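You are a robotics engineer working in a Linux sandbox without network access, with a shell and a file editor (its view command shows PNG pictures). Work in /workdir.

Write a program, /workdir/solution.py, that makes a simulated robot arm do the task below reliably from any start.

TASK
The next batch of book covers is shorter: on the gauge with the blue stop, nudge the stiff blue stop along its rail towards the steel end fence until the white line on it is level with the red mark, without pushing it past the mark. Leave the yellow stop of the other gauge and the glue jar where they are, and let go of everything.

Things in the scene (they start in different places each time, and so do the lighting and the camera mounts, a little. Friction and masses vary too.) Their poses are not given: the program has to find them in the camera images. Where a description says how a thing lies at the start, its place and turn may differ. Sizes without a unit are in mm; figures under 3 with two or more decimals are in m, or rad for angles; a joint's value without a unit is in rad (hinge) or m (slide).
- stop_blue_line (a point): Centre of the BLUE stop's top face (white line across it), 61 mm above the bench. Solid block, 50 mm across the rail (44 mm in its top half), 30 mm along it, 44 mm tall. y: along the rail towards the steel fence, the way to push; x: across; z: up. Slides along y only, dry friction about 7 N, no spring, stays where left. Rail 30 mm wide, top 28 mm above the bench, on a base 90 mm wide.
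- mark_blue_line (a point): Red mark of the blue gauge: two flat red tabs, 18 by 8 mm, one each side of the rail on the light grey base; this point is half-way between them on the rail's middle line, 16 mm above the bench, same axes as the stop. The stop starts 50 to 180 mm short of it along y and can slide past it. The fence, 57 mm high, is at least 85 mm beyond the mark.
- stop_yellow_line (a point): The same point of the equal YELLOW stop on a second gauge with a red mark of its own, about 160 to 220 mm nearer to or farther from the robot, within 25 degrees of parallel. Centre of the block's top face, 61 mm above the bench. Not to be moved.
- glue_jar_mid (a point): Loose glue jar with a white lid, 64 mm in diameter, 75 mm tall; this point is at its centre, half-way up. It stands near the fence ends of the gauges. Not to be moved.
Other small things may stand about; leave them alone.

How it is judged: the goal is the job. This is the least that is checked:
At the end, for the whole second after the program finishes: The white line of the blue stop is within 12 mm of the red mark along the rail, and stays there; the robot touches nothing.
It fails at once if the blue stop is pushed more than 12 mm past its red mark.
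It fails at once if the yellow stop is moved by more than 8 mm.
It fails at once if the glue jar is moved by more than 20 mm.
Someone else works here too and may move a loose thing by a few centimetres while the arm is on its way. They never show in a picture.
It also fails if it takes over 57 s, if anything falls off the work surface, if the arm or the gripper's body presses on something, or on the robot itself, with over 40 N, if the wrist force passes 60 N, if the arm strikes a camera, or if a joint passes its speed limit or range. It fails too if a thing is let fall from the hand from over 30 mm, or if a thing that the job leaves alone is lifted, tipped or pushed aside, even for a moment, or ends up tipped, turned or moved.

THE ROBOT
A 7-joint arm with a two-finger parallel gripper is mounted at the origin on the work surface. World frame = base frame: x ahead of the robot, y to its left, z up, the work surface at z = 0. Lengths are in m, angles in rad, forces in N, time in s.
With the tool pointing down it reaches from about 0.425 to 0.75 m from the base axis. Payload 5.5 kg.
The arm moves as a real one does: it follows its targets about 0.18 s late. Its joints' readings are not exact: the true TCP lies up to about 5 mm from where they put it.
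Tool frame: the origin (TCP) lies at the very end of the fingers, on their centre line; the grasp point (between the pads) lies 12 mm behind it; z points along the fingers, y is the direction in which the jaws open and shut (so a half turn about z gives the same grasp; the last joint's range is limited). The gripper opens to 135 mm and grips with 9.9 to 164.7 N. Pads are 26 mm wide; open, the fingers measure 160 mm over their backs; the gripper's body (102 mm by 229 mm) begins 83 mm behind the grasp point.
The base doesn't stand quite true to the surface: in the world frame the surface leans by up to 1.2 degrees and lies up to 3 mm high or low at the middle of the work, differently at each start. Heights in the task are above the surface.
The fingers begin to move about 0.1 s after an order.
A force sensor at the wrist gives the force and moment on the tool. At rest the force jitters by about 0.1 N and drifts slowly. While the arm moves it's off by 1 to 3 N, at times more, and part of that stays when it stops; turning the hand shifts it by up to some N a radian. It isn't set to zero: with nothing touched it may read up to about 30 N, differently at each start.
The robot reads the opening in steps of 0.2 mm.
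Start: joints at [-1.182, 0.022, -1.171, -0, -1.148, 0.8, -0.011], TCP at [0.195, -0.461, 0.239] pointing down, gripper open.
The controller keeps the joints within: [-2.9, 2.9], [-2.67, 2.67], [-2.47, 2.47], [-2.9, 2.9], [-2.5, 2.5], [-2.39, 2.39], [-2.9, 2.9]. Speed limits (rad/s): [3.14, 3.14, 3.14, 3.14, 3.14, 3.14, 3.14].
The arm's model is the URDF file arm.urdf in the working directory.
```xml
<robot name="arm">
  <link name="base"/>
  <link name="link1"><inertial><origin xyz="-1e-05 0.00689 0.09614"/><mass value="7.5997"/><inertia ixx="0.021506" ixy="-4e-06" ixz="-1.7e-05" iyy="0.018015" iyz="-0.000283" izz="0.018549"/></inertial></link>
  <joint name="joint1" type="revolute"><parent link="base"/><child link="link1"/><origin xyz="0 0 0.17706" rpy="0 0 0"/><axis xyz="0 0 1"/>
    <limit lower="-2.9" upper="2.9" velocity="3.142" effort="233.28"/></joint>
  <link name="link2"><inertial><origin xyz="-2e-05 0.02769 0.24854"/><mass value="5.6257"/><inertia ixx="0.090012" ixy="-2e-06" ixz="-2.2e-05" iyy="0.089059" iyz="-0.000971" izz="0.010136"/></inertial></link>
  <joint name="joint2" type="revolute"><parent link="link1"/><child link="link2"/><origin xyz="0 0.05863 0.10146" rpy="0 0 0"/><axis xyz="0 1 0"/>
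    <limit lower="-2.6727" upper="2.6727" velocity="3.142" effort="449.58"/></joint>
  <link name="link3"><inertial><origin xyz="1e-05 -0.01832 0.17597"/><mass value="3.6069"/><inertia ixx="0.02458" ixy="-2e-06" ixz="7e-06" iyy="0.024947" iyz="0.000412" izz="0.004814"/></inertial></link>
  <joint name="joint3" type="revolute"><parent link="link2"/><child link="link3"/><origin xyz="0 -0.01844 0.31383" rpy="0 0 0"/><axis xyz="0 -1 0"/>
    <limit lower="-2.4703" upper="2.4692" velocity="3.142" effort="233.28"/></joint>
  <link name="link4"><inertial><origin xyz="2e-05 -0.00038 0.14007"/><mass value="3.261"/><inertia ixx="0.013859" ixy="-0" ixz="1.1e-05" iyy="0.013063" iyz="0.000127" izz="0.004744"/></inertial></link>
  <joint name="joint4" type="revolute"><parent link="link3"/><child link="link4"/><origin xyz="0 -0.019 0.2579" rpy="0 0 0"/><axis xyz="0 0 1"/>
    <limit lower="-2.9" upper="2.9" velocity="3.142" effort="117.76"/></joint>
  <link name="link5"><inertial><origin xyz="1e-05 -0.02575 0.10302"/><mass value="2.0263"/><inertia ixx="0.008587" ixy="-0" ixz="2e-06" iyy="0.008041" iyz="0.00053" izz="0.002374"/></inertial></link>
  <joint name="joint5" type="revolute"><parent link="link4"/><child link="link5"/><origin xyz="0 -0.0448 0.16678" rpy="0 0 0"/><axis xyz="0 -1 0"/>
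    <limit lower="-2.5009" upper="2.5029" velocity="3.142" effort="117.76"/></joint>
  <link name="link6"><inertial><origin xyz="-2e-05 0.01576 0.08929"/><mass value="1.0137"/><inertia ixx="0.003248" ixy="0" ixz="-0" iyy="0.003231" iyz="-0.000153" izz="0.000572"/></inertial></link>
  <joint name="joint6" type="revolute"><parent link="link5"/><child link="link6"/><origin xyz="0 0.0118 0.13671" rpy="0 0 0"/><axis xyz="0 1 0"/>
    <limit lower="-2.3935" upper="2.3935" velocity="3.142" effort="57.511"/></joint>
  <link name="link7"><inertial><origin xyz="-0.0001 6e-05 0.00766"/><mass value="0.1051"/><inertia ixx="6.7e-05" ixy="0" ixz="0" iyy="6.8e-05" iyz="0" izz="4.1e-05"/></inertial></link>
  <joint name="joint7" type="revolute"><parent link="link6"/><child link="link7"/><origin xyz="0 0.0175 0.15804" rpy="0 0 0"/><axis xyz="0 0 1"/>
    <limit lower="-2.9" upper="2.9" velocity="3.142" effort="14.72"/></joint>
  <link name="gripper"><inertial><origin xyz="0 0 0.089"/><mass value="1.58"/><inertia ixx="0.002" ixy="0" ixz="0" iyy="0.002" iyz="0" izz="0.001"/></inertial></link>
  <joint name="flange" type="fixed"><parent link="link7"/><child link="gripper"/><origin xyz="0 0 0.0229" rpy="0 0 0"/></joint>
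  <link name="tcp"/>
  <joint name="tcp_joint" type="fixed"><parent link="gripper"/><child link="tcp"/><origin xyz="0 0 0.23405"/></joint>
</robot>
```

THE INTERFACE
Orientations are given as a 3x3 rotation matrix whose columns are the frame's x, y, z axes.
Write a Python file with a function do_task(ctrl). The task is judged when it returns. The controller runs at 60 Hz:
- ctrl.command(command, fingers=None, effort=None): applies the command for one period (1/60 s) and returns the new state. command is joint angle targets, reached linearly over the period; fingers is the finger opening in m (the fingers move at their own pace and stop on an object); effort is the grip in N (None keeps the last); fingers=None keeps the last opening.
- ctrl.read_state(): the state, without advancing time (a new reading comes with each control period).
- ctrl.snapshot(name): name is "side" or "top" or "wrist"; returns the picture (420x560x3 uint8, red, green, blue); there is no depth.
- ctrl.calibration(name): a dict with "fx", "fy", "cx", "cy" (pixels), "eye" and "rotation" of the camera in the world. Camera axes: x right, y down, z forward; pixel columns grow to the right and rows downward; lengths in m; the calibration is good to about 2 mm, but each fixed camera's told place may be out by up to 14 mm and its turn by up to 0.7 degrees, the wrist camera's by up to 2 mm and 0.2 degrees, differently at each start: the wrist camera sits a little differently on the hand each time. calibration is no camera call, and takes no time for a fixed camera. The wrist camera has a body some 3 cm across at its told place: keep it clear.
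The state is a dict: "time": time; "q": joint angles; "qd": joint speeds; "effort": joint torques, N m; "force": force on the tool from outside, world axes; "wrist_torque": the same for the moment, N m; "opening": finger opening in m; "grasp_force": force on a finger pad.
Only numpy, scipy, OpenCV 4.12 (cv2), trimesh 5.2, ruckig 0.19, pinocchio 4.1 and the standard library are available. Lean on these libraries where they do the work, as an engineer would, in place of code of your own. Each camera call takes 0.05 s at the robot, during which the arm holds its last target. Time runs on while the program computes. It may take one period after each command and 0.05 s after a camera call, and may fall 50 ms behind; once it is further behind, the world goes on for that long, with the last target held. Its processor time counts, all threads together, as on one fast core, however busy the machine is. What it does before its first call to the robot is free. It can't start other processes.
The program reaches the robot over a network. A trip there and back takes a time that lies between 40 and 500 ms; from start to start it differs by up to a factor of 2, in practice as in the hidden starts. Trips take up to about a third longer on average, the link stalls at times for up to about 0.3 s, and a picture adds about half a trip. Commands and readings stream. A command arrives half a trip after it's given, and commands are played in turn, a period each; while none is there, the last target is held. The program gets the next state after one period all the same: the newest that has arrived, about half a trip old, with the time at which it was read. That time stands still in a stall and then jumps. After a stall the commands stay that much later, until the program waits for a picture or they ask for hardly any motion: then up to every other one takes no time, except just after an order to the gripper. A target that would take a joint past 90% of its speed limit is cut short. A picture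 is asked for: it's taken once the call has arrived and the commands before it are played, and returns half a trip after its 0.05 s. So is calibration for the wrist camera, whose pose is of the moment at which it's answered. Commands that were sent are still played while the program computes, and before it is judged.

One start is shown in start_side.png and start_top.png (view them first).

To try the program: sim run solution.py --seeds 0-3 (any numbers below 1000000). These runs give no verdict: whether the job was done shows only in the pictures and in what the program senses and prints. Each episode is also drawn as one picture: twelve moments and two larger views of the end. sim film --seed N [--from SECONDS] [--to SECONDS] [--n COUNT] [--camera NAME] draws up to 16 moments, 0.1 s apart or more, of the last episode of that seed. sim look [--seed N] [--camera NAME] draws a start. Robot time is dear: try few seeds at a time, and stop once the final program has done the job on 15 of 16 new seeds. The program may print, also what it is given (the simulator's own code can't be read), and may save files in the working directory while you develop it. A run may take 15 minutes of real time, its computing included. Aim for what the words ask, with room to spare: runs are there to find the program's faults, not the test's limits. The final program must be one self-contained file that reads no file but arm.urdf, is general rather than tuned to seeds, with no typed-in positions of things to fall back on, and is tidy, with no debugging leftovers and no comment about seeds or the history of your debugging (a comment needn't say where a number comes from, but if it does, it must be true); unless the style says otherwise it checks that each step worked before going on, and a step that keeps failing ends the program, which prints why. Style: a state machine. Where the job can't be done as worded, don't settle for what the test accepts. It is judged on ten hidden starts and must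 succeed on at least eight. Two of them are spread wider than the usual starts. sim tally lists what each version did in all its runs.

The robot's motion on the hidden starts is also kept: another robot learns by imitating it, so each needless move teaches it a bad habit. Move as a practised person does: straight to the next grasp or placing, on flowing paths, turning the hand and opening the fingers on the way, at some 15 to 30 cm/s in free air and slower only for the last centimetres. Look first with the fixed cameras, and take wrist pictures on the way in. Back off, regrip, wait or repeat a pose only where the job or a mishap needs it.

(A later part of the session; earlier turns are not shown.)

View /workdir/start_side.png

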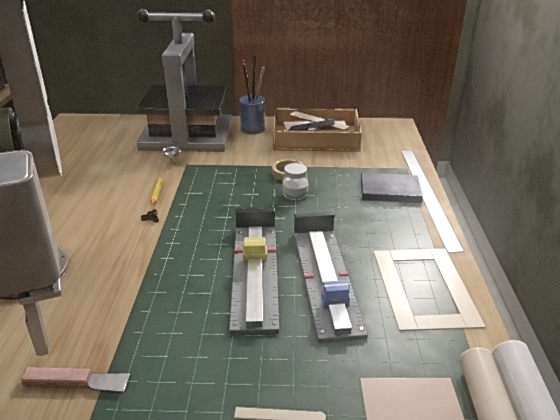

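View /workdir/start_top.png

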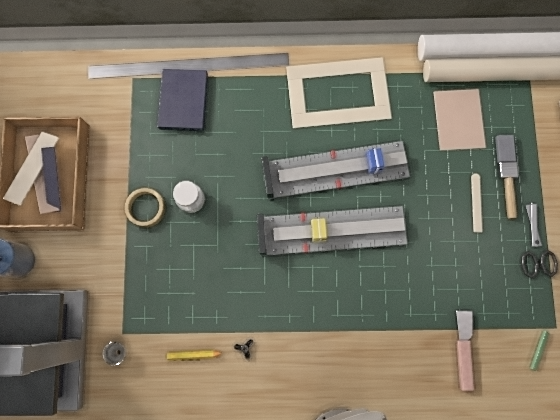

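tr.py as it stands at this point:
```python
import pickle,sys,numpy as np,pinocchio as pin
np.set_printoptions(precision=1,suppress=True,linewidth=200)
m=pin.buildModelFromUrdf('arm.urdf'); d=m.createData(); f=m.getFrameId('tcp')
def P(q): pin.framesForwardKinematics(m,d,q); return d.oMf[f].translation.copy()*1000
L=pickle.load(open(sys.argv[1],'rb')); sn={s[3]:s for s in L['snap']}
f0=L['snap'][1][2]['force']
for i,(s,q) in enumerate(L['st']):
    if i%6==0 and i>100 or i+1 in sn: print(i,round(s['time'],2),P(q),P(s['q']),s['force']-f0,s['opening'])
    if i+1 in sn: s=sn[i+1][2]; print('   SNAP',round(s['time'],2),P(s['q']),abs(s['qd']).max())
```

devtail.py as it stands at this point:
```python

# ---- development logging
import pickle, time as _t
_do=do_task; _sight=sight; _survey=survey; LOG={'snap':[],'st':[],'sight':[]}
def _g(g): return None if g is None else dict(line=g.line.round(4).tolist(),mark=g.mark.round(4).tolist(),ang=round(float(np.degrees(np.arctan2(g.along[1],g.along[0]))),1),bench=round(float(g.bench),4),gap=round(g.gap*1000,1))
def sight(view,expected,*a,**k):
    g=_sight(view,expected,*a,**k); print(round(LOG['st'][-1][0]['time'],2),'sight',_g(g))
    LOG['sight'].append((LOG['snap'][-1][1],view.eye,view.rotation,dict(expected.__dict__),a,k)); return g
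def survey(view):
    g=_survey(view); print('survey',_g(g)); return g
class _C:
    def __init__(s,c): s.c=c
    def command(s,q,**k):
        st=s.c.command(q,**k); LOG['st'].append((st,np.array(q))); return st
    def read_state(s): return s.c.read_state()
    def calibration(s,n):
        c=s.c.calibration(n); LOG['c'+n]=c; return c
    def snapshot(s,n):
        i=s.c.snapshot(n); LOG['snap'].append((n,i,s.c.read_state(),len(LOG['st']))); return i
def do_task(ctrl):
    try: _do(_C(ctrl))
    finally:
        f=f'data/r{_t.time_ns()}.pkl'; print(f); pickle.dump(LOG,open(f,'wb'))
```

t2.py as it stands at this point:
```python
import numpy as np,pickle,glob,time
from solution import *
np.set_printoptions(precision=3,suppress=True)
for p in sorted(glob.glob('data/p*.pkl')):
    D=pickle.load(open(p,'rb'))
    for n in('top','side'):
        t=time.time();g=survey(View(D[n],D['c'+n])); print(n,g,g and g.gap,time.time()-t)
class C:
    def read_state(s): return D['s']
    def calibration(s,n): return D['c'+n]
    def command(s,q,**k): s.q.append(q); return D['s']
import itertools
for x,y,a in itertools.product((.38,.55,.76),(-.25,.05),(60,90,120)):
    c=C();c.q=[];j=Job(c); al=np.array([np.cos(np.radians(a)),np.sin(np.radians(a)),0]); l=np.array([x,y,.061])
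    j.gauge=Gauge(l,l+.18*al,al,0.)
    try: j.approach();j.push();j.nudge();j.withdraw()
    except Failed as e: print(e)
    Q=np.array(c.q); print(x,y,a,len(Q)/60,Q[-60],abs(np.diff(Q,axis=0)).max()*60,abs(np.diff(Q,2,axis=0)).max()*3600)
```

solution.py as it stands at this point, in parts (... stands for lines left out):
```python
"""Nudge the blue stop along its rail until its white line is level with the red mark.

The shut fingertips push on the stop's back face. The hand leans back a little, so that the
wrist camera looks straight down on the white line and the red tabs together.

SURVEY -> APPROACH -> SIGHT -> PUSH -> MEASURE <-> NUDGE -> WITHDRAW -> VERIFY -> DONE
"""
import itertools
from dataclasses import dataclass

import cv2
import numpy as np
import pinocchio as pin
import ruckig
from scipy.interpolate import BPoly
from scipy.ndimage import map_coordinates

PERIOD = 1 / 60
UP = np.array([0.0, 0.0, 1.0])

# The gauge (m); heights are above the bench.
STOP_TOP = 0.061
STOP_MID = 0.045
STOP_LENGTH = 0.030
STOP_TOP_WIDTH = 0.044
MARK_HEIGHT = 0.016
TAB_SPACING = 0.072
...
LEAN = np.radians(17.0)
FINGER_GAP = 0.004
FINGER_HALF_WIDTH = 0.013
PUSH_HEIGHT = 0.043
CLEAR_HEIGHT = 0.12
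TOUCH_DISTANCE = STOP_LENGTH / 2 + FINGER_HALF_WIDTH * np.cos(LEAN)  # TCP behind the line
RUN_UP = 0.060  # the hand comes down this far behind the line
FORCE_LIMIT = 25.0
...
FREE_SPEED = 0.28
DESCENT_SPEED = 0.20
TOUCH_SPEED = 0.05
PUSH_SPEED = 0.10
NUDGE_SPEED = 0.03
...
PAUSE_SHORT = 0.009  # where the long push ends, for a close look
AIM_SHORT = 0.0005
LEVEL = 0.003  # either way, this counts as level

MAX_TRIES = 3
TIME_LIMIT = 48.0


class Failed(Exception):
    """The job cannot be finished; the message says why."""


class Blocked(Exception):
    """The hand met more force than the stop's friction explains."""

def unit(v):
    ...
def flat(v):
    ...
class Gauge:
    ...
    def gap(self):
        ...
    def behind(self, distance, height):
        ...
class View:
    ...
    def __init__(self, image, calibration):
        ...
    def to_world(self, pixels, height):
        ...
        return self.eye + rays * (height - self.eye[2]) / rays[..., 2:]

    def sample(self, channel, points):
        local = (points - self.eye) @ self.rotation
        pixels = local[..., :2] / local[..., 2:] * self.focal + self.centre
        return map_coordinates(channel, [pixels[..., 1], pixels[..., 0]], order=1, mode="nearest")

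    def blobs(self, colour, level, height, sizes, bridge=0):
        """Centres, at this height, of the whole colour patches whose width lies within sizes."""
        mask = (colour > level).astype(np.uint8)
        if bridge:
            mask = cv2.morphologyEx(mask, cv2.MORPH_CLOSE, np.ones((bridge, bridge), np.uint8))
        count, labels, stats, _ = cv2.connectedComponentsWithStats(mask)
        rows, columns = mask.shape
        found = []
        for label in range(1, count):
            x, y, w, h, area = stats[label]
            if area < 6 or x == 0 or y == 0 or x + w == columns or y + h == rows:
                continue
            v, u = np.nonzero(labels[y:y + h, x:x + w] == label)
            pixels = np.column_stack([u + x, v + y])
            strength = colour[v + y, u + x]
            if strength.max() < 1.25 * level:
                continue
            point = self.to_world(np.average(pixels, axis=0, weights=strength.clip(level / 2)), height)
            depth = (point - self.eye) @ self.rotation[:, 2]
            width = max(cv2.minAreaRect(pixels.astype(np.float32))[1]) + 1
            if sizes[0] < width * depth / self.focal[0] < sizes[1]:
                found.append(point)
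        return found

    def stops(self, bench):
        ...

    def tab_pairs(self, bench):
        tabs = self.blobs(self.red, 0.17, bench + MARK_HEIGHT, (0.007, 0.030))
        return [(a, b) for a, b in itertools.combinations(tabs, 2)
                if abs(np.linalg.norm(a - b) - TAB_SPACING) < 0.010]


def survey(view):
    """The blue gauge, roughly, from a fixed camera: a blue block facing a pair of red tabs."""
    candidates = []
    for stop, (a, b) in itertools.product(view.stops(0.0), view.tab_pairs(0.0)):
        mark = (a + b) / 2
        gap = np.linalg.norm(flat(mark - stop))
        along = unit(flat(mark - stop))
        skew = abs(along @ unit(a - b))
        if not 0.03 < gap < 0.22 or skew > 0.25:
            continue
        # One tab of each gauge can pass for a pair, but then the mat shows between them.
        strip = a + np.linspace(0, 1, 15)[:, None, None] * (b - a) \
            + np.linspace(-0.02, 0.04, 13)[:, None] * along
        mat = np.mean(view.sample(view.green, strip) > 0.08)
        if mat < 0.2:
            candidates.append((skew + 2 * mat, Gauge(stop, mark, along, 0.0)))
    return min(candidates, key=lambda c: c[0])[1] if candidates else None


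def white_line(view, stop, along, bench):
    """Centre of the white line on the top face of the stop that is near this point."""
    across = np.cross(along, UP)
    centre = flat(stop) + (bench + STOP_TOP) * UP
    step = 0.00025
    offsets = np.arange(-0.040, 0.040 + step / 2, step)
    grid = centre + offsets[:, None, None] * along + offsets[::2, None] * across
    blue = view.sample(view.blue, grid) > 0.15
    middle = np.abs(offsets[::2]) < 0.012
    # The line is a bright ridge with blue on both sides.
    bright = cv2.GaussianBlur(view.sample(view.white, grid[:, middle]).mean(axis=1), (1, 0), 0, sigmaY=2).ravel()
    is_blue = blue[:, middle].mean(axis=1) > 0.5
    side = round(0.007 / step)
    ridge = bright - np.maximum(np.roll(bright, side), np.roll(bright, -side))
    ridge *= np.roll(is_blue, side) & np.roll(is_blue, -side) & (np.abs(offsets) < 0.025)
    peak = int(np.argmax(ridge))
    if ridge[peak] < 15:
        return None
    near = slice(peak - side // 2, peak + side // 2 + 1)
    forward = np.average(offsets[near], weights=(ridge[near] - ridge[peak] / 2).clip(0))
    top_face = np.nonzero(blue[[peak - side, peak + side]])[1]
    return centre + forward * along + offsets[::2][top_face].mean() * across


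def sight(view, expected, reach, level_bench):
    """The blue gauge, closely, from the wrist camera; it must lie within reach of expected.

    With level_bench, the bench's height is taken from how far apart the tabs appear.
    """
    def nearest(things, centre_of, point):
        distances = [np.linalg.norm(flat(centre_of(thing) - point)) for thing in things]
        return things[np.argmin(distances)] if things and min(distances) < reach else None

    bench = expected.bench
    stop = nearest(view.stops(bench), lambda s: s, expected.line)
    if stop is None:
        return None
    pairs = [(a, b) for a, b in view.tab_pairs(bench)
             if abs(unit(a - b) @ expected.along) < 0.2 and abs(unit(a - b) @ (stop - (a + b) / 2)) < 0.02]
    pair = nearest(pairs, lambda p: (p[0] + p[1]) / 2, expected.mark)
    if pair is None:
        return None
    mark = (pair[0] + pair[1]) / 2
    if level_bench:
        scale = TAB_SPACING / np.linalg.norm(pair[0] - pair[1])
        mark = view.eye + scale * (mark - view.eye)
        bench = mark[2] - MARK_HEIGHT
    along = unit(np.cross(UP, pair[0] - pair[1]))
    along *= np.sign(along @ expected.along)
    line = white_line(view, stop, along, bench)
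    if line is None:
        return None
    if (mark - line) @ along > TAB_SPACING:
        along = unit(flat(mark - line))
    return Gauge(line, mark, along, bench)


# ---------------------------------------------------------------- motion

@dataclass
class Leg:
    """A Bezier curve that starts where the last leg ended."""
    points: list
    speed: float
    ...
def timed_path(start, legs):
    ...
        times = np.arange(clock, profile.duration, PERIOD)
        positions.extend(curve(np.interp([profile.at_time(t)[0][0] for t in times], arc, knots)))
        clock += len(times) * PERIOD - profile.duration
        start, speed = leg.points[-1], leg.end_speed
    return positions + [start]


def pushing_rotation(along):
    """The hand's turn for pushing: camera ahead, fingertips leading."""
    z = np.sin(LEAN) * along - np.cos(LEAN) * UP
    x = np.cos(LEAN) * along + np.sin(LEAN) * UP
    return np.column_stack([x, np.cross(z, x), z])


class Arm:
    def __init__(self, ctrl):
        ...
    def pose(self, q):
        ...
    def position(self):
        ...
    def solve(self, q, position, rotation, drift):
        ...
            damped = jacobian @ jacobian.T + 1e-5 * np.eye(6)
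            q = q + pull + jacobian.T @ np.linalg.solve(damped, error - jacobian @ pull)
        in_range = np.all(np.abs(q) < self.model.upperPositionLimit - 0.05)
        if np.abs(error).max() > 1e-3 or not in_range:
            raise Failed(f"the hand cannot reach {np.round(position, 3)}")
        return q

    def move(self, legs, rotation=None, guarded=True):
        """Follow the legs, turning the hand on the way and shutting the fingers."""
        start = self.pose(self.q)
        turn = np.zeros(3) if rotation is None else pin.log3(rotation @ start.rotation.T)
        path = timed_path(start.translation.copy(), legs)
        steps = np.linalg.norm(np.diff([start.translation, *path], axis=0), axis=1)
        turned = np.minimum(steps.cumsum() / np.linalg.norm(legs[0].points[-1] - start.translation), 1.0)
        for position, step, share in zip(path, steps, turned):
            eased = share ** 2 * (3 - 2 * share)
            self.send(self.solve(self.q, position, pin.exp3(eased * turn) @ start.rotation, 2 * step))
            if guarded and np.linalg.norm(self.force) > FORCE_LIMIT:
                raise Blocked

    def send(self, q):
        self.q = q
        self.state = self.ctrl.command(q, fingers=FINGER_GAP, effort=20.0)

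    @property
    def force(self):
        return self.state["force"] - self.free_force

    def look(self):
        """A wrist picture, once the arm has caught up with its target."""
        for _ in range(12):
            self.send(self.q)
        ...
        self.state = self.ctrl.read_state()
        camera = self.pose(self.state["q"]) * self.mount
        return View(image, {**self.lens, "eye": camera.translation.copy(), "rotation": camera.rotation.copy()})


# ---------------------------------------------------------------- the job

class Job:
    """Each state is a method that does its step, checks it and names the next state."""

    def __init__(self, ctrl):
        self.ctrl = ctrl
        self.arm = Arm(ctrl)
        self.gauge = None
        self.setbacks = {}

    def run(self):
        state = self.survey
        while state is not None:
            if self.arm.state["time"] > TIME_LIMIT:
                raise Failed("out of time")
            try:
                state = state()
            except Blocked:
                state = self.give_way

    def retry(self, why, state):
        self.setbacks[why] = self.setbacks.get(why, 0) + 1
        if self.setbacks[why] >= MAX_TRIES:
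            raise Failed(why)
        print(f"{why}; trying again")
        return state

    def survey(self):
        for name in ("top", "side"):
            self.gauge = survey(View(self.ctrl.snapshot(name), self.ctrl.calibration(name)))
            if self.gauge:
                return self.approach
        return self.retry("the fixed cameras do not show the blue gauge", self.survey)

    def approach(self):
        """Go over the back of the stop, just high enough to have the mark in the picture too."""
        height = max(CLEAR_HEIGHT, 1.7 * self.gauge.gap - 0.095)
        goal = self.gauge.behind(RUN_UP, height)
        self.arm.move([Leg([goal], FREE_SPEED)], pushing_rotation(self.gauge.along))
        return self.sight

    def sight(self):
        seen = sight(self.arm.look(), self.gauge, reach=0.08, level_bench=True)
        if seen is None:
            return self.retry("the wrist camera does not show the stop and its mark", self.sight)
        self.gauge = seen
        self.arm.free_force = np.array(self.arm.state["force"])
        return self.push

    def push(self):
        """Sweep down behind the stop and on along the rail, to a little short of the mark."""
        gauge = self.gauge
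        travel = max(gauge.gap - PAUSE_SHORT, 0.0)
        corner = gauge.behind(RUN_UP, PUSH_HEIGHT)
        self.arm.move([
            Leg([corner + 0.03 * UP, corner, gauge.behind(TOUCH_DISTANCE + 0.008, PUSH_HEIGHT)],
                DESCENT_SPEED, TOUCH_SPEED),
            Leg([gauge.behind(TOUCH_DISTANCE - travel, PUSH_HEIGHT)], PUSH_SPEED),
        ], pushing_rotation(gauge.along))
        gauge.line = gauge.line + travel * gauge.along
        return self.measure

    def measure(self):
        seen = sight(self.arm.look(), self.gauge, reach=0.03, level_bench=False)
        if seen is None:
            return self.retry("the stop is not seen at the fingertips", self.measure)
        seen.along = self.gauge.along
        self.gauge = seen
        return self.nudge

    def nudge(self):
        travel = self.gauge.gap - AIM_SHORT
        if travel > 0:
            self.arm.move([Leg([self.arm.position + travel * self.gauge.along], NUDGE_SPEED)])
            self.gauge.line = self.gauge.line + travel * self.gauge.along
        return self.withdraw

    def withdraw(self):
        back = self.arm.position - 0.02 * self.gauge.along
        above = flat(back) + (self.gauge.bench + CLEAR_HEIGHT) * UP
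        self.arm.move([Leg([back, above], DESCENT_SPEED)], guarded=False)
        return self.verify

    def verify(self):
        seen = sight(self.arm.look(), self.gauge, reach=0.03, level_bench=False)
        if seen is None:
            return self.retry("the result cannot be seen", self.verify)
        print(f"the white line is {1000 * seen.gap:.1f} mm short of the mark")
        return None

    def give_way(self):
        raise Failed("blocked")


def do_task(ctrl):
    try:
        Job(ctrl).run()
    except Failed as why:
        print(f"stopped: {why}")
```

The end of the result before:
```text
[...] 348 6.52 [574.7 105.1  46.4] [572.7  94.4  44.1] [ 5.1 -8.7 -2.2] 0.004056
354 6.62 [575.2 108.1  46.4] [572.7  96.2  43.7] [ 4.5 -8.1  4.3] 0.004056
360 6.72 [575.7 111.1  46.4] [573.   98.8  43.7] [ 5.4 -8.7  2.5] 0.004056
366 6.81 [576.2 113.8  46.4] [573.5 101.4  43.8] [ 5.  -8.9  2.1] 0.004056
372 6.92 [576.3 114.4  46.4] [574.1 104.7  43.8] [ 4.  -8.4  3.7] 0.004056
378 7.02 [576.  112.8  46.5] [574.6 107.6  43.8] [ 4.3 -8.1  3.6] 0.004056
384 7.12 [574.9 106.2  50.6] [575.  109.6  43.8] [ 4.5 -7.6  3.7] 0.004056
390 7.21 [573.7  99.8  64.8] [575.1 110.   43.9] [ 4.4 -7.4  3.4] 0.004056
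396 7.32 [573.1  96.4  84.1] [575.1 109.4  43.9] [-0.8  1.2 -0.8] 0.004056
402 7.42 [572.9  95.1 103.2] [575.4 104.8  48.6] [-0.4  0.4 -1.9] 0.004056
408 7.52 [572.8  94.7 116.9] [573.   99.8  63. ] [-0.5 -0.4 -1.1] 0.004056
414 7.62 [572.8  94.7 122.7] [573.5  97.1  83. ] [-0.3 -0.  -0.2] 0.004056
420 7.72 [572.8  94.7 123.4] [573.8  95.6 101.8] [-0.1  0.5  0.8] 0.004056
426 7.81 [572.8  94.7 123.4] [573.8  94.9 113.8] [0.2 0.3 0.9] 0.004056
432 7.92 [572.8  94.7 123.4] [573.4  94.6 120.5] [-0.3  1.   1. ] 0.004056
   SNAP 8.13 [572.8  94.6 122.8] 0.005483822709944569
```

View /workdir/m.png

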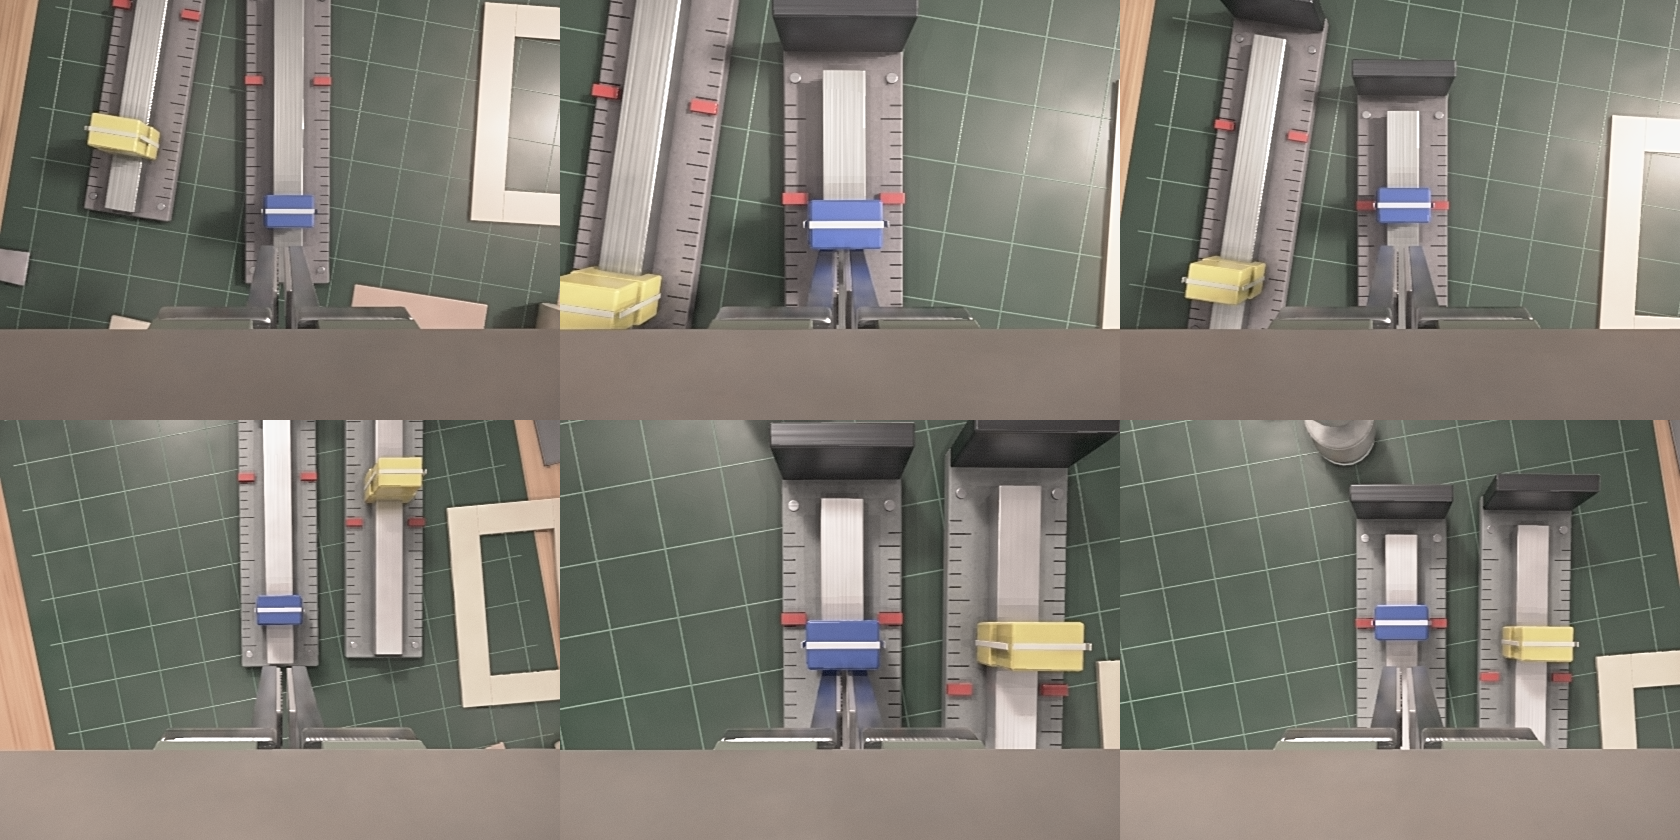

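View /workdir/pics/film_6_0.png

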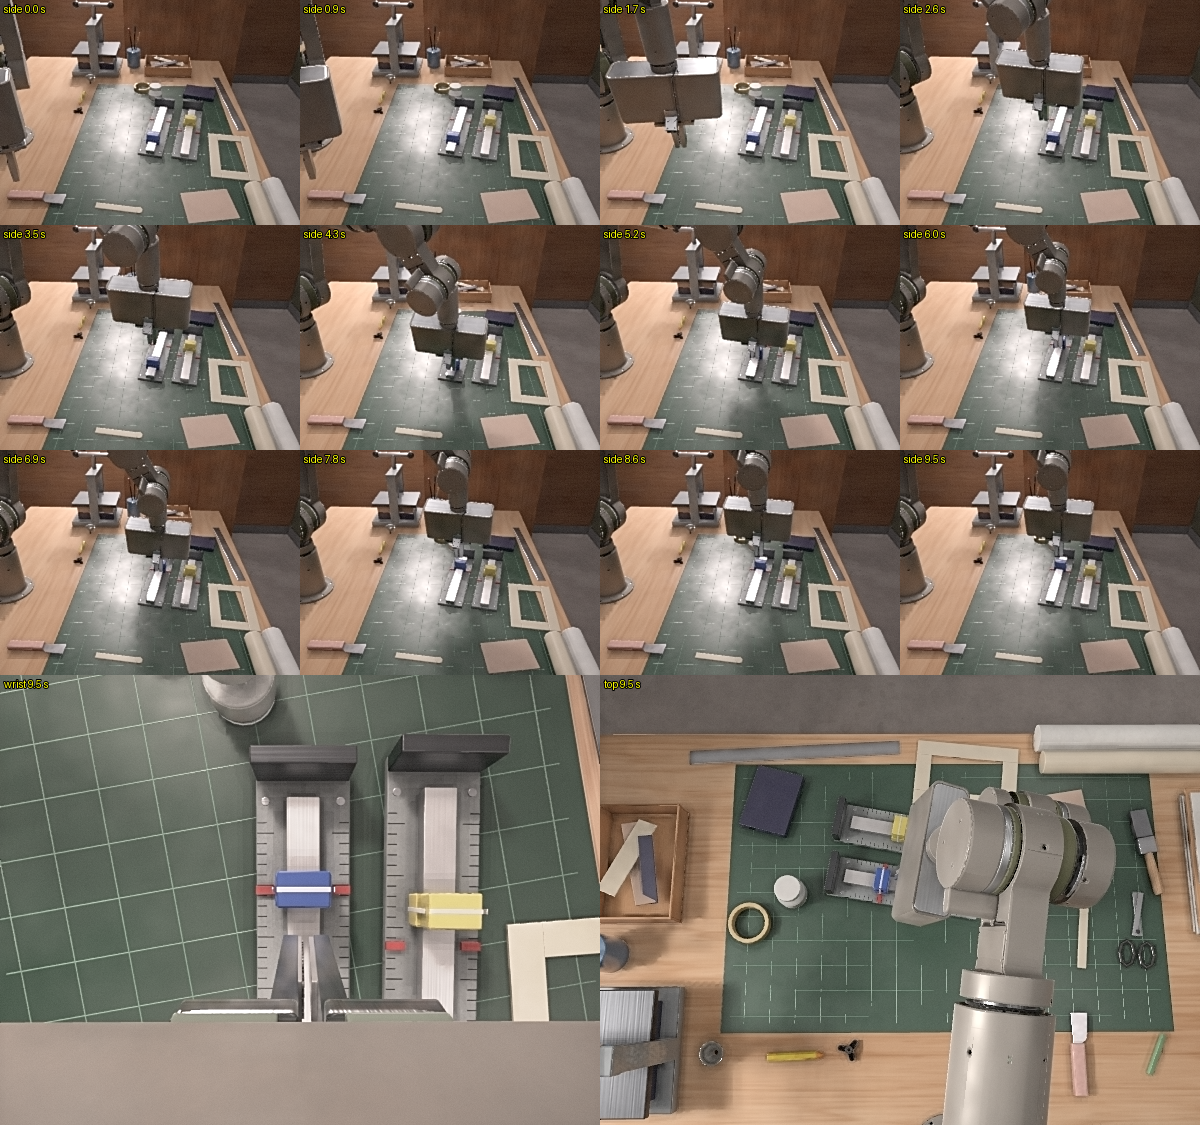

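```bash
cd /workdir; cat > t3.py <<'E'
import numpy as np,pickle,sys,cv2
from solution import *
np.set_printoptions(precision=4,suppress=True)
for f in sys.argv[1:]:
    L=pickle.load(open(f,'rb')); print(f); rays=[]
    for im,eye,R,ex,a,k in L['sight']:
        v=View(im,{**L['cwrist'],'eye':eye,'rotation':R}); ex=Gauge(**ex); ex.bench=0.
        g=sight(v,ex,reach=.08,level_bench=False)
        p=min(v.tab_pairs(0.),key=lambda p:np.linalg.norm((p[0]+p[1])/2-g.mark))
        ac=np.cross(g.along,UP); o=np.arange(-.04,.04,.0001)
        def width(pts):
            s=v.sample(v.white,pts); d=np.gradient(cv2.GaussianBlur(s,(1,0),0,sigmaY=5).ravel()); return d
        bl=v.sample(v.blue,g.line+.008*g.along+o[:,None]*ac); w=(bl>np.median(bl[300:500])/2).sum()*.0001
        H=eye[2]-.016; s=np.linalg.norm(p[0]-p[1])
        print(' H %.3f spacing@0 %.4f stopw@0 %.4f'%(H,s,w),'bench if 72/73/74',[round(H-H*x/s,4) for x in(.072,.073,.074)],'bench by stop %.4f'%((H-.045)*(1-.044/w)),g.mark)
        rays.append((eye,g.mark))
    A=0;b=0
    for e,m in rays: d=unit(m-e);M=np.eye(3)-np.outer(d,d);A=A+M;b=b+M@e
    print(' triangulated bench',np.linalg.solve(A,b)[2]-.016)
cv2.imwrite('m.png',cv2.resize(L['sight'][1][0][160:320,200:370,::-1],None,fx=6,fy=6,interpolation=cv2.INTER_CUBIC))
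E
python3 t3.py data/r*; python3 tr.py data/r1799216608873906606.pkl | sed -n 18,45p; sim film --seed 0 --from 4.4 --to 6.4 --n 4 --camera side
```

View /workdir/m.png

```text
data/r1799216608873906606.pkl
 H 0.335 spacing@0 0.0714 stopw@0 0.0459 bench if 72/73/74 [np.float64(-0.0029), np.float64(-0.0076), np.float64(-0.0123)] bench by stop 0.0120 [ 0.5315 -0.0475  0.016 ]
 H 0.235 spacing@0 0.0723 stopw@0 0.0442 bench if 72/73/74 [np.float64(0.001), np.float64(-0.0023), np.float64(-0.0056)] bench by stop 0.0009 [ 0.5315 -0.0462  0.016 ]
 H 0.313 spacing@0 0.0748 stopw@0 0.0457 bench if 72/73/74 [np.float64(0.0119), np.float64(0.0077), np.float64(0.0035)] bench by stop 0.0100 [ 0.5321 -0.0467  0.016 ]
 triangulated bench -0.002548460642365866
data/r1799216610482878306.pkl
 H 0.371 spacing@0 0.0727 stopw@0 0.0462 bench if 72/73/74 [np.float64(0.0034), np.float64(-0.0017), np.float64(-0.0068)] bench by stop 0.0155 [0.58   0.1354 0.016 ]
 H 0.241 spacing@0 0.0735 stopw@0 0.0451 bench if 72/73/74 [np.float64(0.005), np.float64(0.0017), np.float64(-0.0015)] bench by stop 0.0048 [0.5797 0.1362 0.016 ]
 H 0.320 spacing@0 0.0752 stopw@0 0.0462 bench if 72/73/74 [np.float64(0.0136), np.float64(0.0094), np.float64(0.0051)] bench by stop 0.0131 [0.5796 0.1356 0.016 ]
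 triangulated bench -0.001117174870168984
192 3.62 [ 558.5 -213.6   40.1] [ 560.4 -230.3   50.5] [ 0.2 -1.2 -1.1] 0.004056
198 3.72 [ 557.1 -205.3   40.1] [ 558.2 -224.9   39. ] [-0.6  0.2 -2.2] 0.004056
204 3.82 [ 555.5 -195.5   40.1] [ 558.7 -219.8   36.8] [ 0.8 -0.4 -0.9] 0.004056
210 3.92 [ 553.9 -185.6   40.1] [ 557.7 -212.7   37.8] [-0.8  0.2 -0.7] 0.004056
216 4.02 [ 552.3 -175.7   40.1] [ 556.4 -204.8   38.5] [-3.9 -9.8 -5.6] 0.004056
222 4.12 [ 550.7 -165.8   40.1] [ 555.  -196.5   38.5] [-0.1 -8.6 -4. ] 0.004056
228 4.22 [ 549.1 -156.    40.1] [ 553.6 -187.8   38.5] [ 1.4 -8.7 -3.3] 0.004056
234 4.32 [ 547.5 -146.1   40.1] [ 552.2 -179.1   38.5] [ 3.5 -8.1 -2.5] 0.004056
240 4.42 [ 545.9 -136.2   40.1] [ 550.7 -169.9   38.5] [ 3.3 -8.6 -2.3] 0.004056
246 4.52 [ 544.3 -126.4   40.1] [ 549.1 -159.8   38.5] [ 3.4 -7.8 -2.4] 0.004056
252 4.62 [ 542.7 -116.5   40.1] [ 547.6 -149.9   38.5] [ 3.2 -8.1 -2.4] 0.004056
258 4.72 [ 541.1 -106.6   40.1] [ 546.  -140.    38.5] [ 3.1 -8.3 -2.6] 0.004056
264 4.82 [539.5 -96.8  40.1] [ 544.4 -130.1   38.5] [ 2.8 -7.9 -2.8] 0.004056
270 4.92 [538.  -87.4  40.1] [ 542.9 -120.3   38.5] [ 2.6 -7.9 -2.9] 0.004056
276 5.02 [537.2 -82.7  40.1] [ 541.3 -110.4   38.5] [ 2.5 -8.5 -1.9] 0.004056
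282 5.12 [537.2 -82.3  40.1] [ 539.8 -100.8   38.6] [ 2.8 -7.6 -2.6] 0.004056
288 5.22 [537.2 -82.3  40.1] [538.7 -93.4  38.6] [ 2.8 -6.1 -3.4] 0.004056
293 5.3 [537.2 -82.3  40.1] [538.2 -90.3  38.6] [ 2.8 -6.6 -3.1] 0.004056
   SNAP 5.48 [537.9 -88.7  38.5] 0.004469969748331023
294 5.5 [537.2 -82.3  40.1] [537.9 -88.7  38.5] [ 3.  -6.8 -2.7] 0.004056
300 5.6 [537.  -80.9  40.1] [537.9 -88.6  38.6] [ 2.9 -6.5 -2.8] 0.004056
306 5.7 [536.5 -77.9  40.1] [537.9 -88.5  38.5] [ 3.1 -6.8 -2.7] 0.004056
312 5.8 [536.  -75.   40.1] [537.8 -87.9  38.5] [ 3.1 -7.  -2.2] 0.004056
318 5.9 [535.5 -72.   40.1] [537.5 -86.2  38.5] [ 3.2 -6.7 -2. ] 0.004056
324 6.0 [535.  -69.   40.1] [537.1 -83.8  38.6] [ 2.2 -7.9 -2.1] 0.004056
330 6.09 [534.6 -66.4  40.1] [536.7 -80.7  38.6] [ 3.  -6.7 -2.7] 0.004056
336 6.2 [534.5 -66.   40.1] [536.2 -77.5  38.6] [ 2.7 -6.6 -2.3] 0.004056
342 6.3 [534.8 -67.5  40.2] [535.7 -74.7  38.6] [ 3.  -6.7 -3. ] 0.004056
picture: /workdir/pics/part_0_0.png
```

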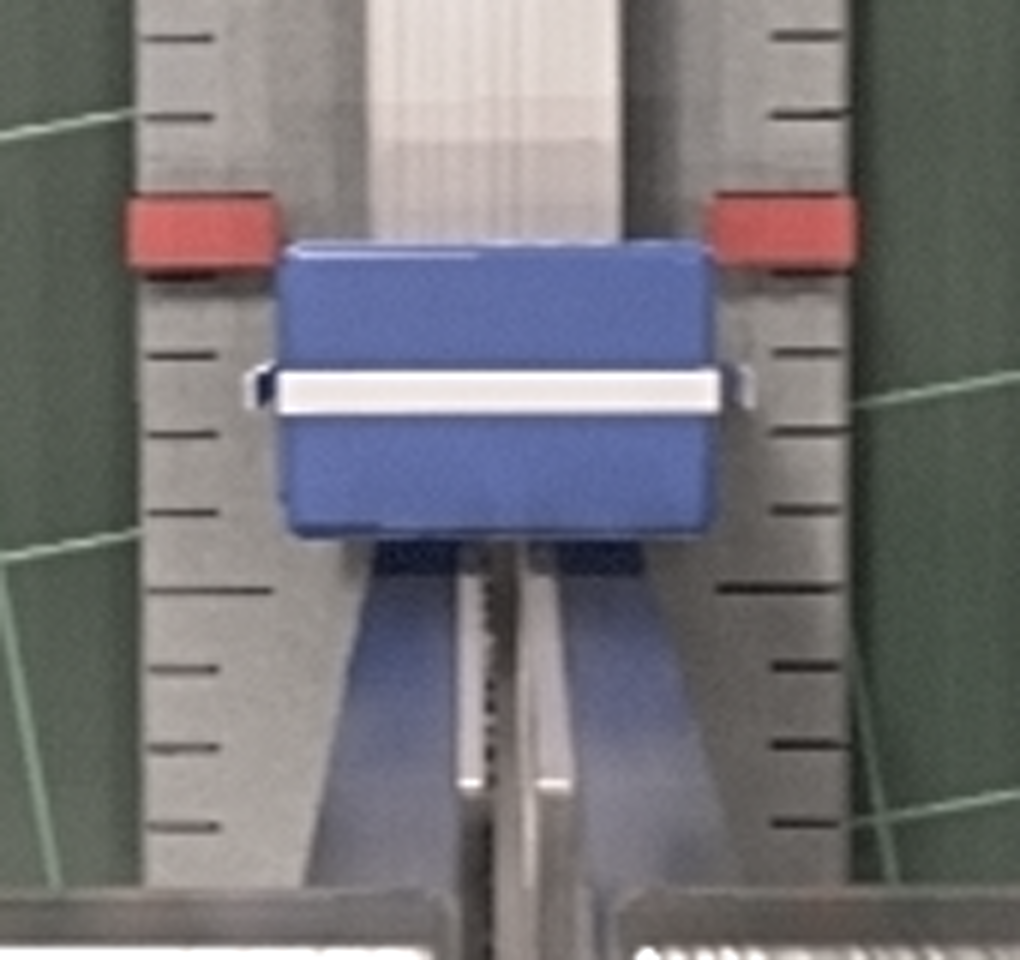

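```bash
cd /workdir; python3 - <<'E'
s=open('solution.py').read()
def rep(a,b):
    global s
    assert s.count(a)==1,a
    s=s.replace(a,b)
def between(a,b,new):
    global s
    i=s.index(a); j=s.index(b,i) if b else len(s)
    s=s[:i]+new+s[j:]
rep('''SURVEY -> APPROACH -> SIGHT -> PUSH -> MEASURE <-> NUDGE -> WITHDRAW -> VERIFY -> DONE
''','''    survey -> approach -> sight -> push -> measure -> nudge -> withdraw -> verify

A step that goes wrong leads back to an earlier state; one that keeps going wrong ends the job.
''')
between('PERIOD =','class Failed','''cv2.setNumThreads(1)

PERIOD = 1 / 60
UP = np.array([0.0, 0.0, 1.0])

# The gauge (m); heights are above the bench.
STOP_TOP = 0.061
STOP_MID = 0.045  # about the middle of what a camera sees of the stop
MARK_HEIGHT = 0.016
TAB_SPACING = 0.0725  # centre to centre

# The hand (m, rad).
LEAN = np.radians(17.0)
HAND_LENGTH = 0.415  # from the TCP to the last pitch joint
WRIST_REACH = 0.76  # farthest comfortable distance of that joint from the base axis
FINGER_GAP = 0.004
PUSH_HEIGHT = 0.046  # between the top of the rail and the top of the stop
CLEAR_HEIGHT = 0.12
TOUCH_DISTANCE = 0.024  # the TCP is this far behind the line when the fingertips touch
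RUN_UP = 0.055  # the hand comes down this far behind the line

# Forces (N).
LEANING_FORCE = 3.5  # above this the fingertips are pressing on the stop
FORCE_LIMIT = 30.0

# Speeds (m/s).
FREE_SPEED = 0.28
NEAR_SPEED = 0.20
TOUCH_SPEED = 0.05
PUSH_SPEED = 0.10
NUDGE_SPEED = 0.03

# How far the line is short of the mark (m).
PAUSE_SHORT = 0.006  # the long push aims here; the arm's give leaves it a few mm shorter
NUDGE_RANGE = 0.025  # more than this after the long push means that it went wrong
AIM_SHORT = 0.001
LEVEL = 0.003  # either way, this counts as level

MAX_TRIES = 4
TIME_LIMIT = 46.0


''')
between('    def blobs(','def survey(view)','''    def patches(self, colour, level, height, sizes, bridge):
        """Centres, at this height, of the whole colour patches whose length lies within sizes."""
        mask = cv2.morphologyEx((colour > level).astype(np.uint8), cv2.MORPH_CLOSE, np.ones((bridge, bridge)))
        _, labels, stats, _ = cv2.connectedComponentsWithStats(mask)
        rows, columns = mask.shape
        for label, (x, y, w, h, area) in enumerate(stats[1:], 1):
            if area < 6 or x == 0 or y == 0 or x + w == columns or y + h == rows:
                continue
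            v, u = np.nonzero(labels[y:y + h, x:x + w] == label)
            pixels = np.column_stack([u + x, v + y])
            strength = colour[v + y, u + x]
            if strength.max() < 1.25 * level:
                continue
            point = self.to_world(np.average(pixels, axis=0, weights=strength.clip(level / 2)), height)
            depth = (point - self.eye) @ self.rotation[:, 2]
            length = max(cv2.minAreaRect(pixels.astype(np.float32))[1]) + 1
            if sizes[0] < length * depth / self.focal[0] < sizes[1]:
                yield point

    def find(self, colour, height, sizes, bridge=1):
        """The strongly coloured patches, and those that glare has made pale."""
        found = []
        for level in (0.18, 0.10):
            for point in self.patches(colour, level, height, sizes, bridge):
                if all(np.linalg.norm(point - other) > sizes[1] / 2 for other in found):
                    found.append(point)
        return found

    def stops(self, bench):
        return self.find(self.blue, bench + STOP_MID, (0.035, 0.085), bridge=7)

    def tab_pairs(self, bench):
        tabs = self.find(self.red, bench + MARK_HEIGHT, (0.007, 0.032))
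        return [(a, b) for a, b in itertools.combinations(tabs, 2)
                if abs(np.linalg.norm(a - b) - TAB_SPACING) < 0.010]


''')
rep('def survey(view):','def rough_gauge(view):')
between('def white_line(','# ---------------------------------------------------------------- motion','''def white_line(view, stop, along, bench):
    """Centre of the white line on the blue stop near this point: a bright ridge, blue on both sides."""
    across = np.cross(along, UP)
    centre = flat(stop) + (bench + STOP_TOP) * UP
    offsets, step = np.linspace(-0.040, 0.040, 161, retstep=True)
    grid = centre + offsets[:, None, None] * along + offsets[:, None] * across
    middle = np.abs(offsets) < 0.012
    blueness = view.sample(view.blue, grid)
    blue = blueness > max(0.06, 0.4 * np.percentile(blueness, 95))
    blue_row = blue[:, middle].mean(axis=1) > 0.5
    bright = gaussian_filter1d(view.sample(view.white, grid[:, middle]).mean(axis=1), 1.0)
    side = round(0.007 / step)
    ridge = bright - np.maximum(np.roll(bright, side), np.roll(bright, -side))
    ridge *= np.roll(blue_row, side) & np.roll(blue_row, -side) & (np.abs(offsets) < 0.030)
    peak = int(np.argmax(ridge))
    if ridge[peak] < 15:
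        return None
    near = slice(peak - side, peak + side + 1)
    forward = np.average(offsets[near], weights=(ridge[near] - ridge[peak] / 2).clip(0))
    sideways = offsets[np.nonzero(blue[[peak - side, peak + side]])[1]].mean()
    return centre + forward * along + sideways * across


def close_gauge(view, expected, find_bench=False):
    """The blue gauge, exactly, from the wrist camera, given about where it is.

    With find_bench, the bench's height is taken from how far apart the tabs appear.
    """
    def miss(pair):
        return np.linalg.norm(flat((pair[0] + pair[1]) / 2 - expected.mark))

    stops = view.stops(expected.bench) + [expected.line]
    for a, b in sorted(view.tab_pairs(expected.bench), key=miss):
        mark, across, bench = (a + b) / 2, unit(a - b), expected.bench
        if miss((a, b)) > 0.08 or abs(across @ expected.along) > 0.2:
            continue
        along = np.cross(UP, across)
        along *= np.sign(along @ expected.along)
        if find_bench:
            mark = view.eye + (mark - view.eye) * TAB_SPACING / np.linalg.norm(a - b)
            bench = mark[2] - MARK_HEIGHT
        for stop in stops:
            line = white_line(view, stop, along, bench) if abs((stop - mark) @ across) < 0.02 else None
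            if line is not None and abs(bench) < 0.02:
                # From afar, the stop gives the rail's direction better than the two tabs do.
                far = (mark - line) @ along > TAB_SPACING
                return Gauge(line, mark, unit(flat(mark - line)) if far else along, bench)
    return None


''')
rep('import map_coordinates','import gaussian_filter1d, map_coordinates')
between('def pushing_rotation','class Arm','''def pushing_rotation(gauge):
    """The hand's turn for pushing: camera ahead, fingertips leading, tipped outwards if far out."""
    z = np.sin(LEAN) * gauge.along - np.cos(LEAN) * UP
    x = np.cos(LEAN) * gauge.along + np.sin(LEAN) * UP
    wrist = max(np.linalg.norm(flat(tip - HAND_LENGTH * z)) for tip in (gauge.behind(RUN_UP, 0), gauge.mark))
    roll = np.clip((wrist - WRIST_REACH) / HAND_LENGTH, 0.0, 0.2)
    axis = gauge.along * np.sign(np.cross(gauge.along, z) @ flat(gauge.line))
    return pin.exp3(roll * axis) @ np.column_stack([x, np.cross(z, x), z])


''')
between('    def move(','    def send(','''    def move(self, legs, rotation=None, guarded=True):
        """Follow the legs with the fingers shut, turning the hand during the first one."""
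        start = self.pose(self.q)
        turn = np.zeros(3) if rotation is None else pin.log3(rotation @ start.rotation.T)
        path = timed_path(start.translation.copy(), legs)
        steps = np.linalg.norm(np.diff([start.translation, *path], axis=0), axis=1)
        turning_length = max(np.linalg.norm(legs[0].points[-1] - start.translation), 0.02)
        shares = np.minimum(steps.cumsum() / turning_length, 1.0)
        targets = [self.q]
        for position, step, share in zip(path, steps, shares):
            turned = pin.exp3(share ** 2 * (3 - 2 * share) * turn) @ start.rotation
            targets.append(self.solve(targets[-1], position, turned, 2 * step))
        if np.any(np.abs(np.diff(targets, axis=0)) > 0.8 * PERIOD * self.model.velocityLimit):
            raise Failed("the path is too fast for the joints")
        for q in targets[1:]:
            self.send(q)
            if guarded and np.linalg.norm(self.force) > FORCE_LIMIT:
                raise Blocked

''')
between('class Job',None,'''class Job:
    """Each state is a method that does its step and returns the next state."""

    def __init__(self, ctrl):
        self.ctrl = ctrl
        self.arm = Arm(ctrl)
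        self.gauge = None  # as last seen
        self.extra_height = 0.0
        self.hand_down = False
        self.setbacks = Counter()

    def run(self):
        state = self.survey
        try:
            while state is not None:
                if self.arm.state["time"] > TIME_LIMIT:
                    raise Failed("out of time")
                try:
                    state = state()
                except Blocked:
                    state = self.give_way
        except Failed as why:
            print(f"stopped: {why}")
            if self.hand_down:
                self.lift_hand()

    def retry(self, why, state):
        self.setbacks[why] += 1
        if self.setbacks[why] >= MAX_TRIES:
            raise Failed(why)
        print(f"{why}; trying again")
        return state

    def lift_hand(self):
        back = self.arm.position - 0.02 * self.gauge.along
        above = flat(back) + max(self.gauge.bench + CLEAR_HEIGHT, back[2]) * UP
        self.arm.move([Leg([back, above], NEAR_SPEED)], guarded=False)
        self.hand_down = False

    def survey(self):
        for name in ("top", "side"):
            self.gauge = rough_gauge(View(self.ctrl.snapshot(name), self.ctrl.calibration(name)))
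            if self.gauge is not None:
                return self.approach
        return self.retry("the fixed cameras do not show the blue gauge", self.survey)

    def approach(self):
        """Go over the back of the stop, just high enough to have the mark in the picture too."""
        height = max(CLEAR_HEIGHT, 1.7 * self.gauge.gap - 0.10) + self.extra_height
        self.arm.move([Leg([self.gauge.behind(RUN_UP, height)], FREE_SPEED)], pushing_rotation(self.gauge))
        return self.sight

    def sight(self):
        seen = close_gauge(self.arm.look(), self.gauge, find_bench=not self.setbacks.keys() & {"x"})
        if seen is None:
            self.extra_height += 0.04
            return self.retry("the wrist camera does not show the stop and its mark", self.approach)
        self.gauge = seen
        self.arm.free_force = np.array(self.arm.state["force"])
        return self.push if seen.gap > LEVEL else self.verify

    def push(self):
        """Sweep down behind the stop and on along the rail, to a little short of the mark."""
        gauge = self.gauge
        corner = gauge.behind(RUN_UP, PUSH_HEIGHT)
        before_touch = gauge.behind(TOUCH_DISTANCE + 0.010, PUSH_HEIGHT)
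        end = gauge.behind(TOUCH_DISTANCE + PAUSE_SHORT - gauge.gap, PUSH_HEIGHT)
        self.hand_down = True
        self.arm.move([Leg([corner + 0.03 * UP, corner, before_touch], NEAR_SPEED, TOUCH_SPEED),
                       Leg([end], PUSH_SPEED)], pushing_rotation(gauge))
        return self.measure

    def measure(self):
        """Read what is left to go, with the fingertips still on the stop."""
        at_fingertips = replace(self.gauge, line=self.arm.position + TOUCH_DISTANCE * self.gauge.along)
        seen = close_gauge(self.arm.look(), at_fingertips)
        if seen is None or seen.gap > NUDGE_RANGE:
            return self.retry("the stop is not seen near its mark after the push", self.start_over)
        self.gauge = replace(seen, along=self.gauge.along)
        return self.nudge if self.gauge.gap > 2 * AIM_SHORT else self.withdraw

    def nudge(self):
        """Once the arm is bent against the friction, the stop goes as far as the target does."""
        leaning = -self.arm.force @ self.gauge.along > LEANING_FORCE
        travel = self.gauge.gap - AIM_SHORT
        self.arm.move([Leg([self.arm.position + travel * self.gauge.along], NUDGE_SPEED)])
        return self.withdraw if leaning else self.measure

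    def withdraw(self):
        self.lift_hand()
        return self.verify

    def verify(self):
        seen = close_gauge(self.arm.look(), self.gauge)
        if seen is None:
            return self.retry("the result cannot be seen", self.start_over)
        self.gauge = seen
        if seen.gap < -LEVEL:
            raise Failed(f"the white line is {-1000 * seen.gap:.1f} mm past the mark")
        if seen.gap > LEVEL:
            return self.retry("the white line is still short of the mark", self.push)
        print(f"done: the white line is level with the mark ({1000 * seen.gap:.1f} mm short of it)")
        return None

    def give_way(self):
        """Take the target back to where the hand really is."""
        reached = self.arm.pose(self.arm.state["q"]).translation.copy()
        self.arm.move([Leg([reached], FREE_SPEED)], guarded=False)
        return self.retry("the hand meets too much force", self.start_over)

    def start_over(self):
        if self.hand_down:
            self.lift_hand()
        else:
            self.extra_height += 0.04
        return self.approach


def do_task(ctrl):
    Job(ctrl).run()
''')
rep('find_bench=not self.setbacks.keys() & {"x"})','find_bench=not self.has_pushed)')
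rep('''        self.hand_down = False
        self.setbacks''','''        self.hand_down = False
        self.has_pushed = False  # from then on the stop may hide part of the tabs
        self.setbacks''')
rep('        self.hand_down = True\n','        self.hand_down = self.has_pushed = True\n')
rep('from dataclasses import dataclass','from collections import Counter\nfrom dataclasses import dataclass, replace')
open('solution.py','w').write(s)
t=open('devtail.py').read()
t=t.replace('_sight=sight; _survey=survey','_sight=close_gauge; _survey=rough_gauge').replace('def sight(','def close_gauge(').replace('def survey(','def rough_gauge(')
open('devtail.py','w').write(t)
E
sed -i 's/g=survey(/g=rough_gauge(/; s/(.38,.55,.76),(-.25,.05),(60,90,120)/(.38,.70,.75),(-.25,.05),(65,90,115)/; s/j.approach();j.push();j.nudge();j.withdraw()/t=time.time();j.approach();t=time.time()-t;j.push();j.withdraw()/; s/print(x,y,a,len(Q)\/60,Q\[-60\],/len(Q) and print(x,y,a,round(t,3),pushing_rotation(j.gauge)[:,2],Q[-60],/' t2.py; python3 t2.py
cat > t4.py <<'E'
import pickle,sys
from solution import *
for f in sys.argv[1:]:
    L=pickle.load(open(f,'rb'))
    for i,(im,eye,R,ex,a,k) in enumerate(L['sight']):
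        g=close_gauge(View(im,{**L['cwrist'],'eye':eye,'rotation':R}),Gauge(**ex),i==0); print(g and (g.gap,g.bench))
E
python3 t4.py data/r*
rm pics/look*; time (for s in $(seq 100 139); do sim look --seed $s --camera top; done >/dev/null); ls pics | head -60 | tr '\n' ' '
```

```text
top Gauge(line=array([ 0.544, -0.156,  0.045]), mark=array([ 0.521, -0.021,  0.016]), along=array([-0.166,  0.986,  0.   ]), bench=0.0) 0.13680693420614104 0.2668952941894531
side Gauge(line=array([ 0.558, -0.194,  0.045]), mark=array([ 0.536, -0.057,  0.016]), along=array([-0.157,  0.988,  0.   ]), bench=0.0) 0.13900861585975335 0.0257265567779541
top Gauge(line=array([ 0.47 , -0.069,  0.045]), mark=array([0.488, 0.045, 0.016]), along=array([0.16 , 0.987, 0.   ]), bench=0.0) 0.1145924600270635 0.02309417724609375
side Gauge(line=array([ 0.471, -0.077,  0.045]), mark=array([0.487, 0.044, 0.016]), along=array([0.137, 0.991, 0.   ]), bench=0.0) 0.12216747527998789 0.023725509643554688
top Gauge(line=array([ 0.681, -0.056,  0.045]), mark=array([0.679, 0.028, 0.016]), along=array([-0.024,  1.   ,  0.   ]), bench=0.0) 0.08438642072406964 0.19834446907043457
side Gauge(line=array([ 0.683, -0.066,  0.045]), mark=array([0.682, 0.025, 0.016]), along=array([-0.007,  1.   ,  0.   ]), bench=0.0) 0.09084364556035888 0.020893335342407227
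top Gauge(line=array([ 0.558, -0.014,  0.045]), mark=array([0.587, 0.141, 0.016]), along=array([0.187, 0.982, 0.   ]), bench=0.0) 0.15799859267688077 0.040142059326171875
side Gauge(line=array([ 0.546, -0.03 ,  0.045]), mark=array([0.573, 0.138, 0.016]), along=array([0.157, 0.988, 0.   ]), bench=0.0) 0.1697764488508268 0.023847341537475586
0.38 -0.25 65 0.019 [ 0.124  0.265 -0.956] [-0.623 -0.081 -1.705  0.291 -1.133  0.441  1.377] 1.7595648326380475 6.225952125078243
0.38 -0.25 90 0.017 [ 0.     0.292 -0.956] [-0.62  -0.09  -1.706  0.242 -1.193  0.505  0.961] 1.0608135472938018 3.5239602746476475
0.38 -0.25 115 0.018 [-0.124  0.265 -0.956] [-0.611 -0.096 -1.706  0.15  -1.236  0.553  0.537] 0.552140865916419 2.367331031887421
0.38 0.05 65 0.026 [ 0.124  0.265 -0.956] [ 0.085 -0.27  -1.871  0.26  -1.135  0.261  2.065] 1.104975607805121 2.9499582565130744
0.38 0.05 90 0.027 [ 0.     0.292 -0.956] [ 0.079 -0.28  -1.874  0.296 -1.197  0.328  1.64 ] 0.8076599613773183 2.145900843491866
0.38 0.05 115 0.028 [-0.124  0.265 -0.956] [ 0.079 -0.291 -1.876  0.279 -1.261  0.398  1.224] 0.5462250900987531 2.04159843001932
0.7 -0.25 65 0.029 [ 0.124  0.265 -0.956] [-0.354  0.743 -0.788  0.296 -0.692  0.892  1.661] 1.014995390406388 2.6185518579985883
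0.7 -0.25 90 0.034 [ 0.137  0.292 -0.946] [-0.393  0.541 -1.055  0.329 -0.781  0.752  1.146] 0.676078166619003 2.6388180330226163
the hand cannot reach [ 0.703 -0.306  0.207]
0.7 0.05 65 0.037 [ 0.124  0.265 -0.956] [ 0.058  0.638 -0.922  0.263 -0.745  0.697  2.05 ] 0.9463842546833545 2.3132678392568384
0.7 0.05 90 0.038 [ 0.     0.292 -0.956] [ 0.056  0.614 -0.947  0.296 -0.787  0.777  1.627] 0.7085523810567407 1.9380475033735411
0.7 0.05 115 0.039 [-0.077  0.287 -0.955] [ 0.04   0.525 -1.059  0.294 -0.832  0.792  1.172] 0.7232451470482415 2.5633948021799524
0.75 -0.25 65 0.031 [ 0.206  0.227 -0.952] [-0.324  0.773 -0.759  0.285 -0.645  0.84   1.663] 0.9189869469407119 2.4636069308561215
0.75 -0.25 90 0.032 [ 0.19   0.292 -0.937] [-0.377  0.612 -0.982  0.35  -0.7    0.779  1.143] 0.8251739371873656 3.6199509540556285
the hand cannot reach [ 0.695 -0.321  0.21 ]
0.75 0.05 65 0.037 [ 0.169  0.244 -0.955] [ 0.073  0.738 -0.798  0.236 -0.676  0.741  2.058] 0.897335179500609 2.2283955555625123
0.75 0.05 90 0.04 [ 0.001  0.292 -0.956] [ 0.056  0.768 -0.755  0.296 -0.681  0.917  1.638] 0.6901611861083379 2.5572937682562857
0.75 0.05 115 0.042 [ 0.026  0.335 -0.942] [ 0.005  0.535 -1.065  0.342 -0.787  0.729  1.099] 0.7602921834269527 2.87192943988428
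(0.13863564007949805, np.float64(-0.005451572153051684))
(0.017019489765357717, np.float64(-0.00293527791330149))
(0.0004696839764720006, np.float64(-0.00293527791330149))
(0.15579215736067376, np.float64(0.0014569810200915773))
(0.01725793584461155, np.float64(0.0033838969463815954))
(0.0004589726779590839, np.float64(0.0033838969463815954))
film_6_0.png film_6_1.png look_10.png look_11.png look_12.png look_13.png look_14.png look_15.png look_16.png look_17.png look_18.png look_19.png look_20.png look_21.png look_22.png look_23.png look_24.png look_25.png look_26.png look_27.png look_28.png look_29.png look_30.png look_31.png look_32.png look_33.png look_34.png look_35.png look_36.png look_37.png look_38.png look_39.png look_40.png look_41.png look_42.png look_43.png look_44.png look_45.png look_46.png look_47.png look_8.png look_9.png part_0_0.png 

real	4m46.203s
user	0m2.789s
sys	0m1.112s
```

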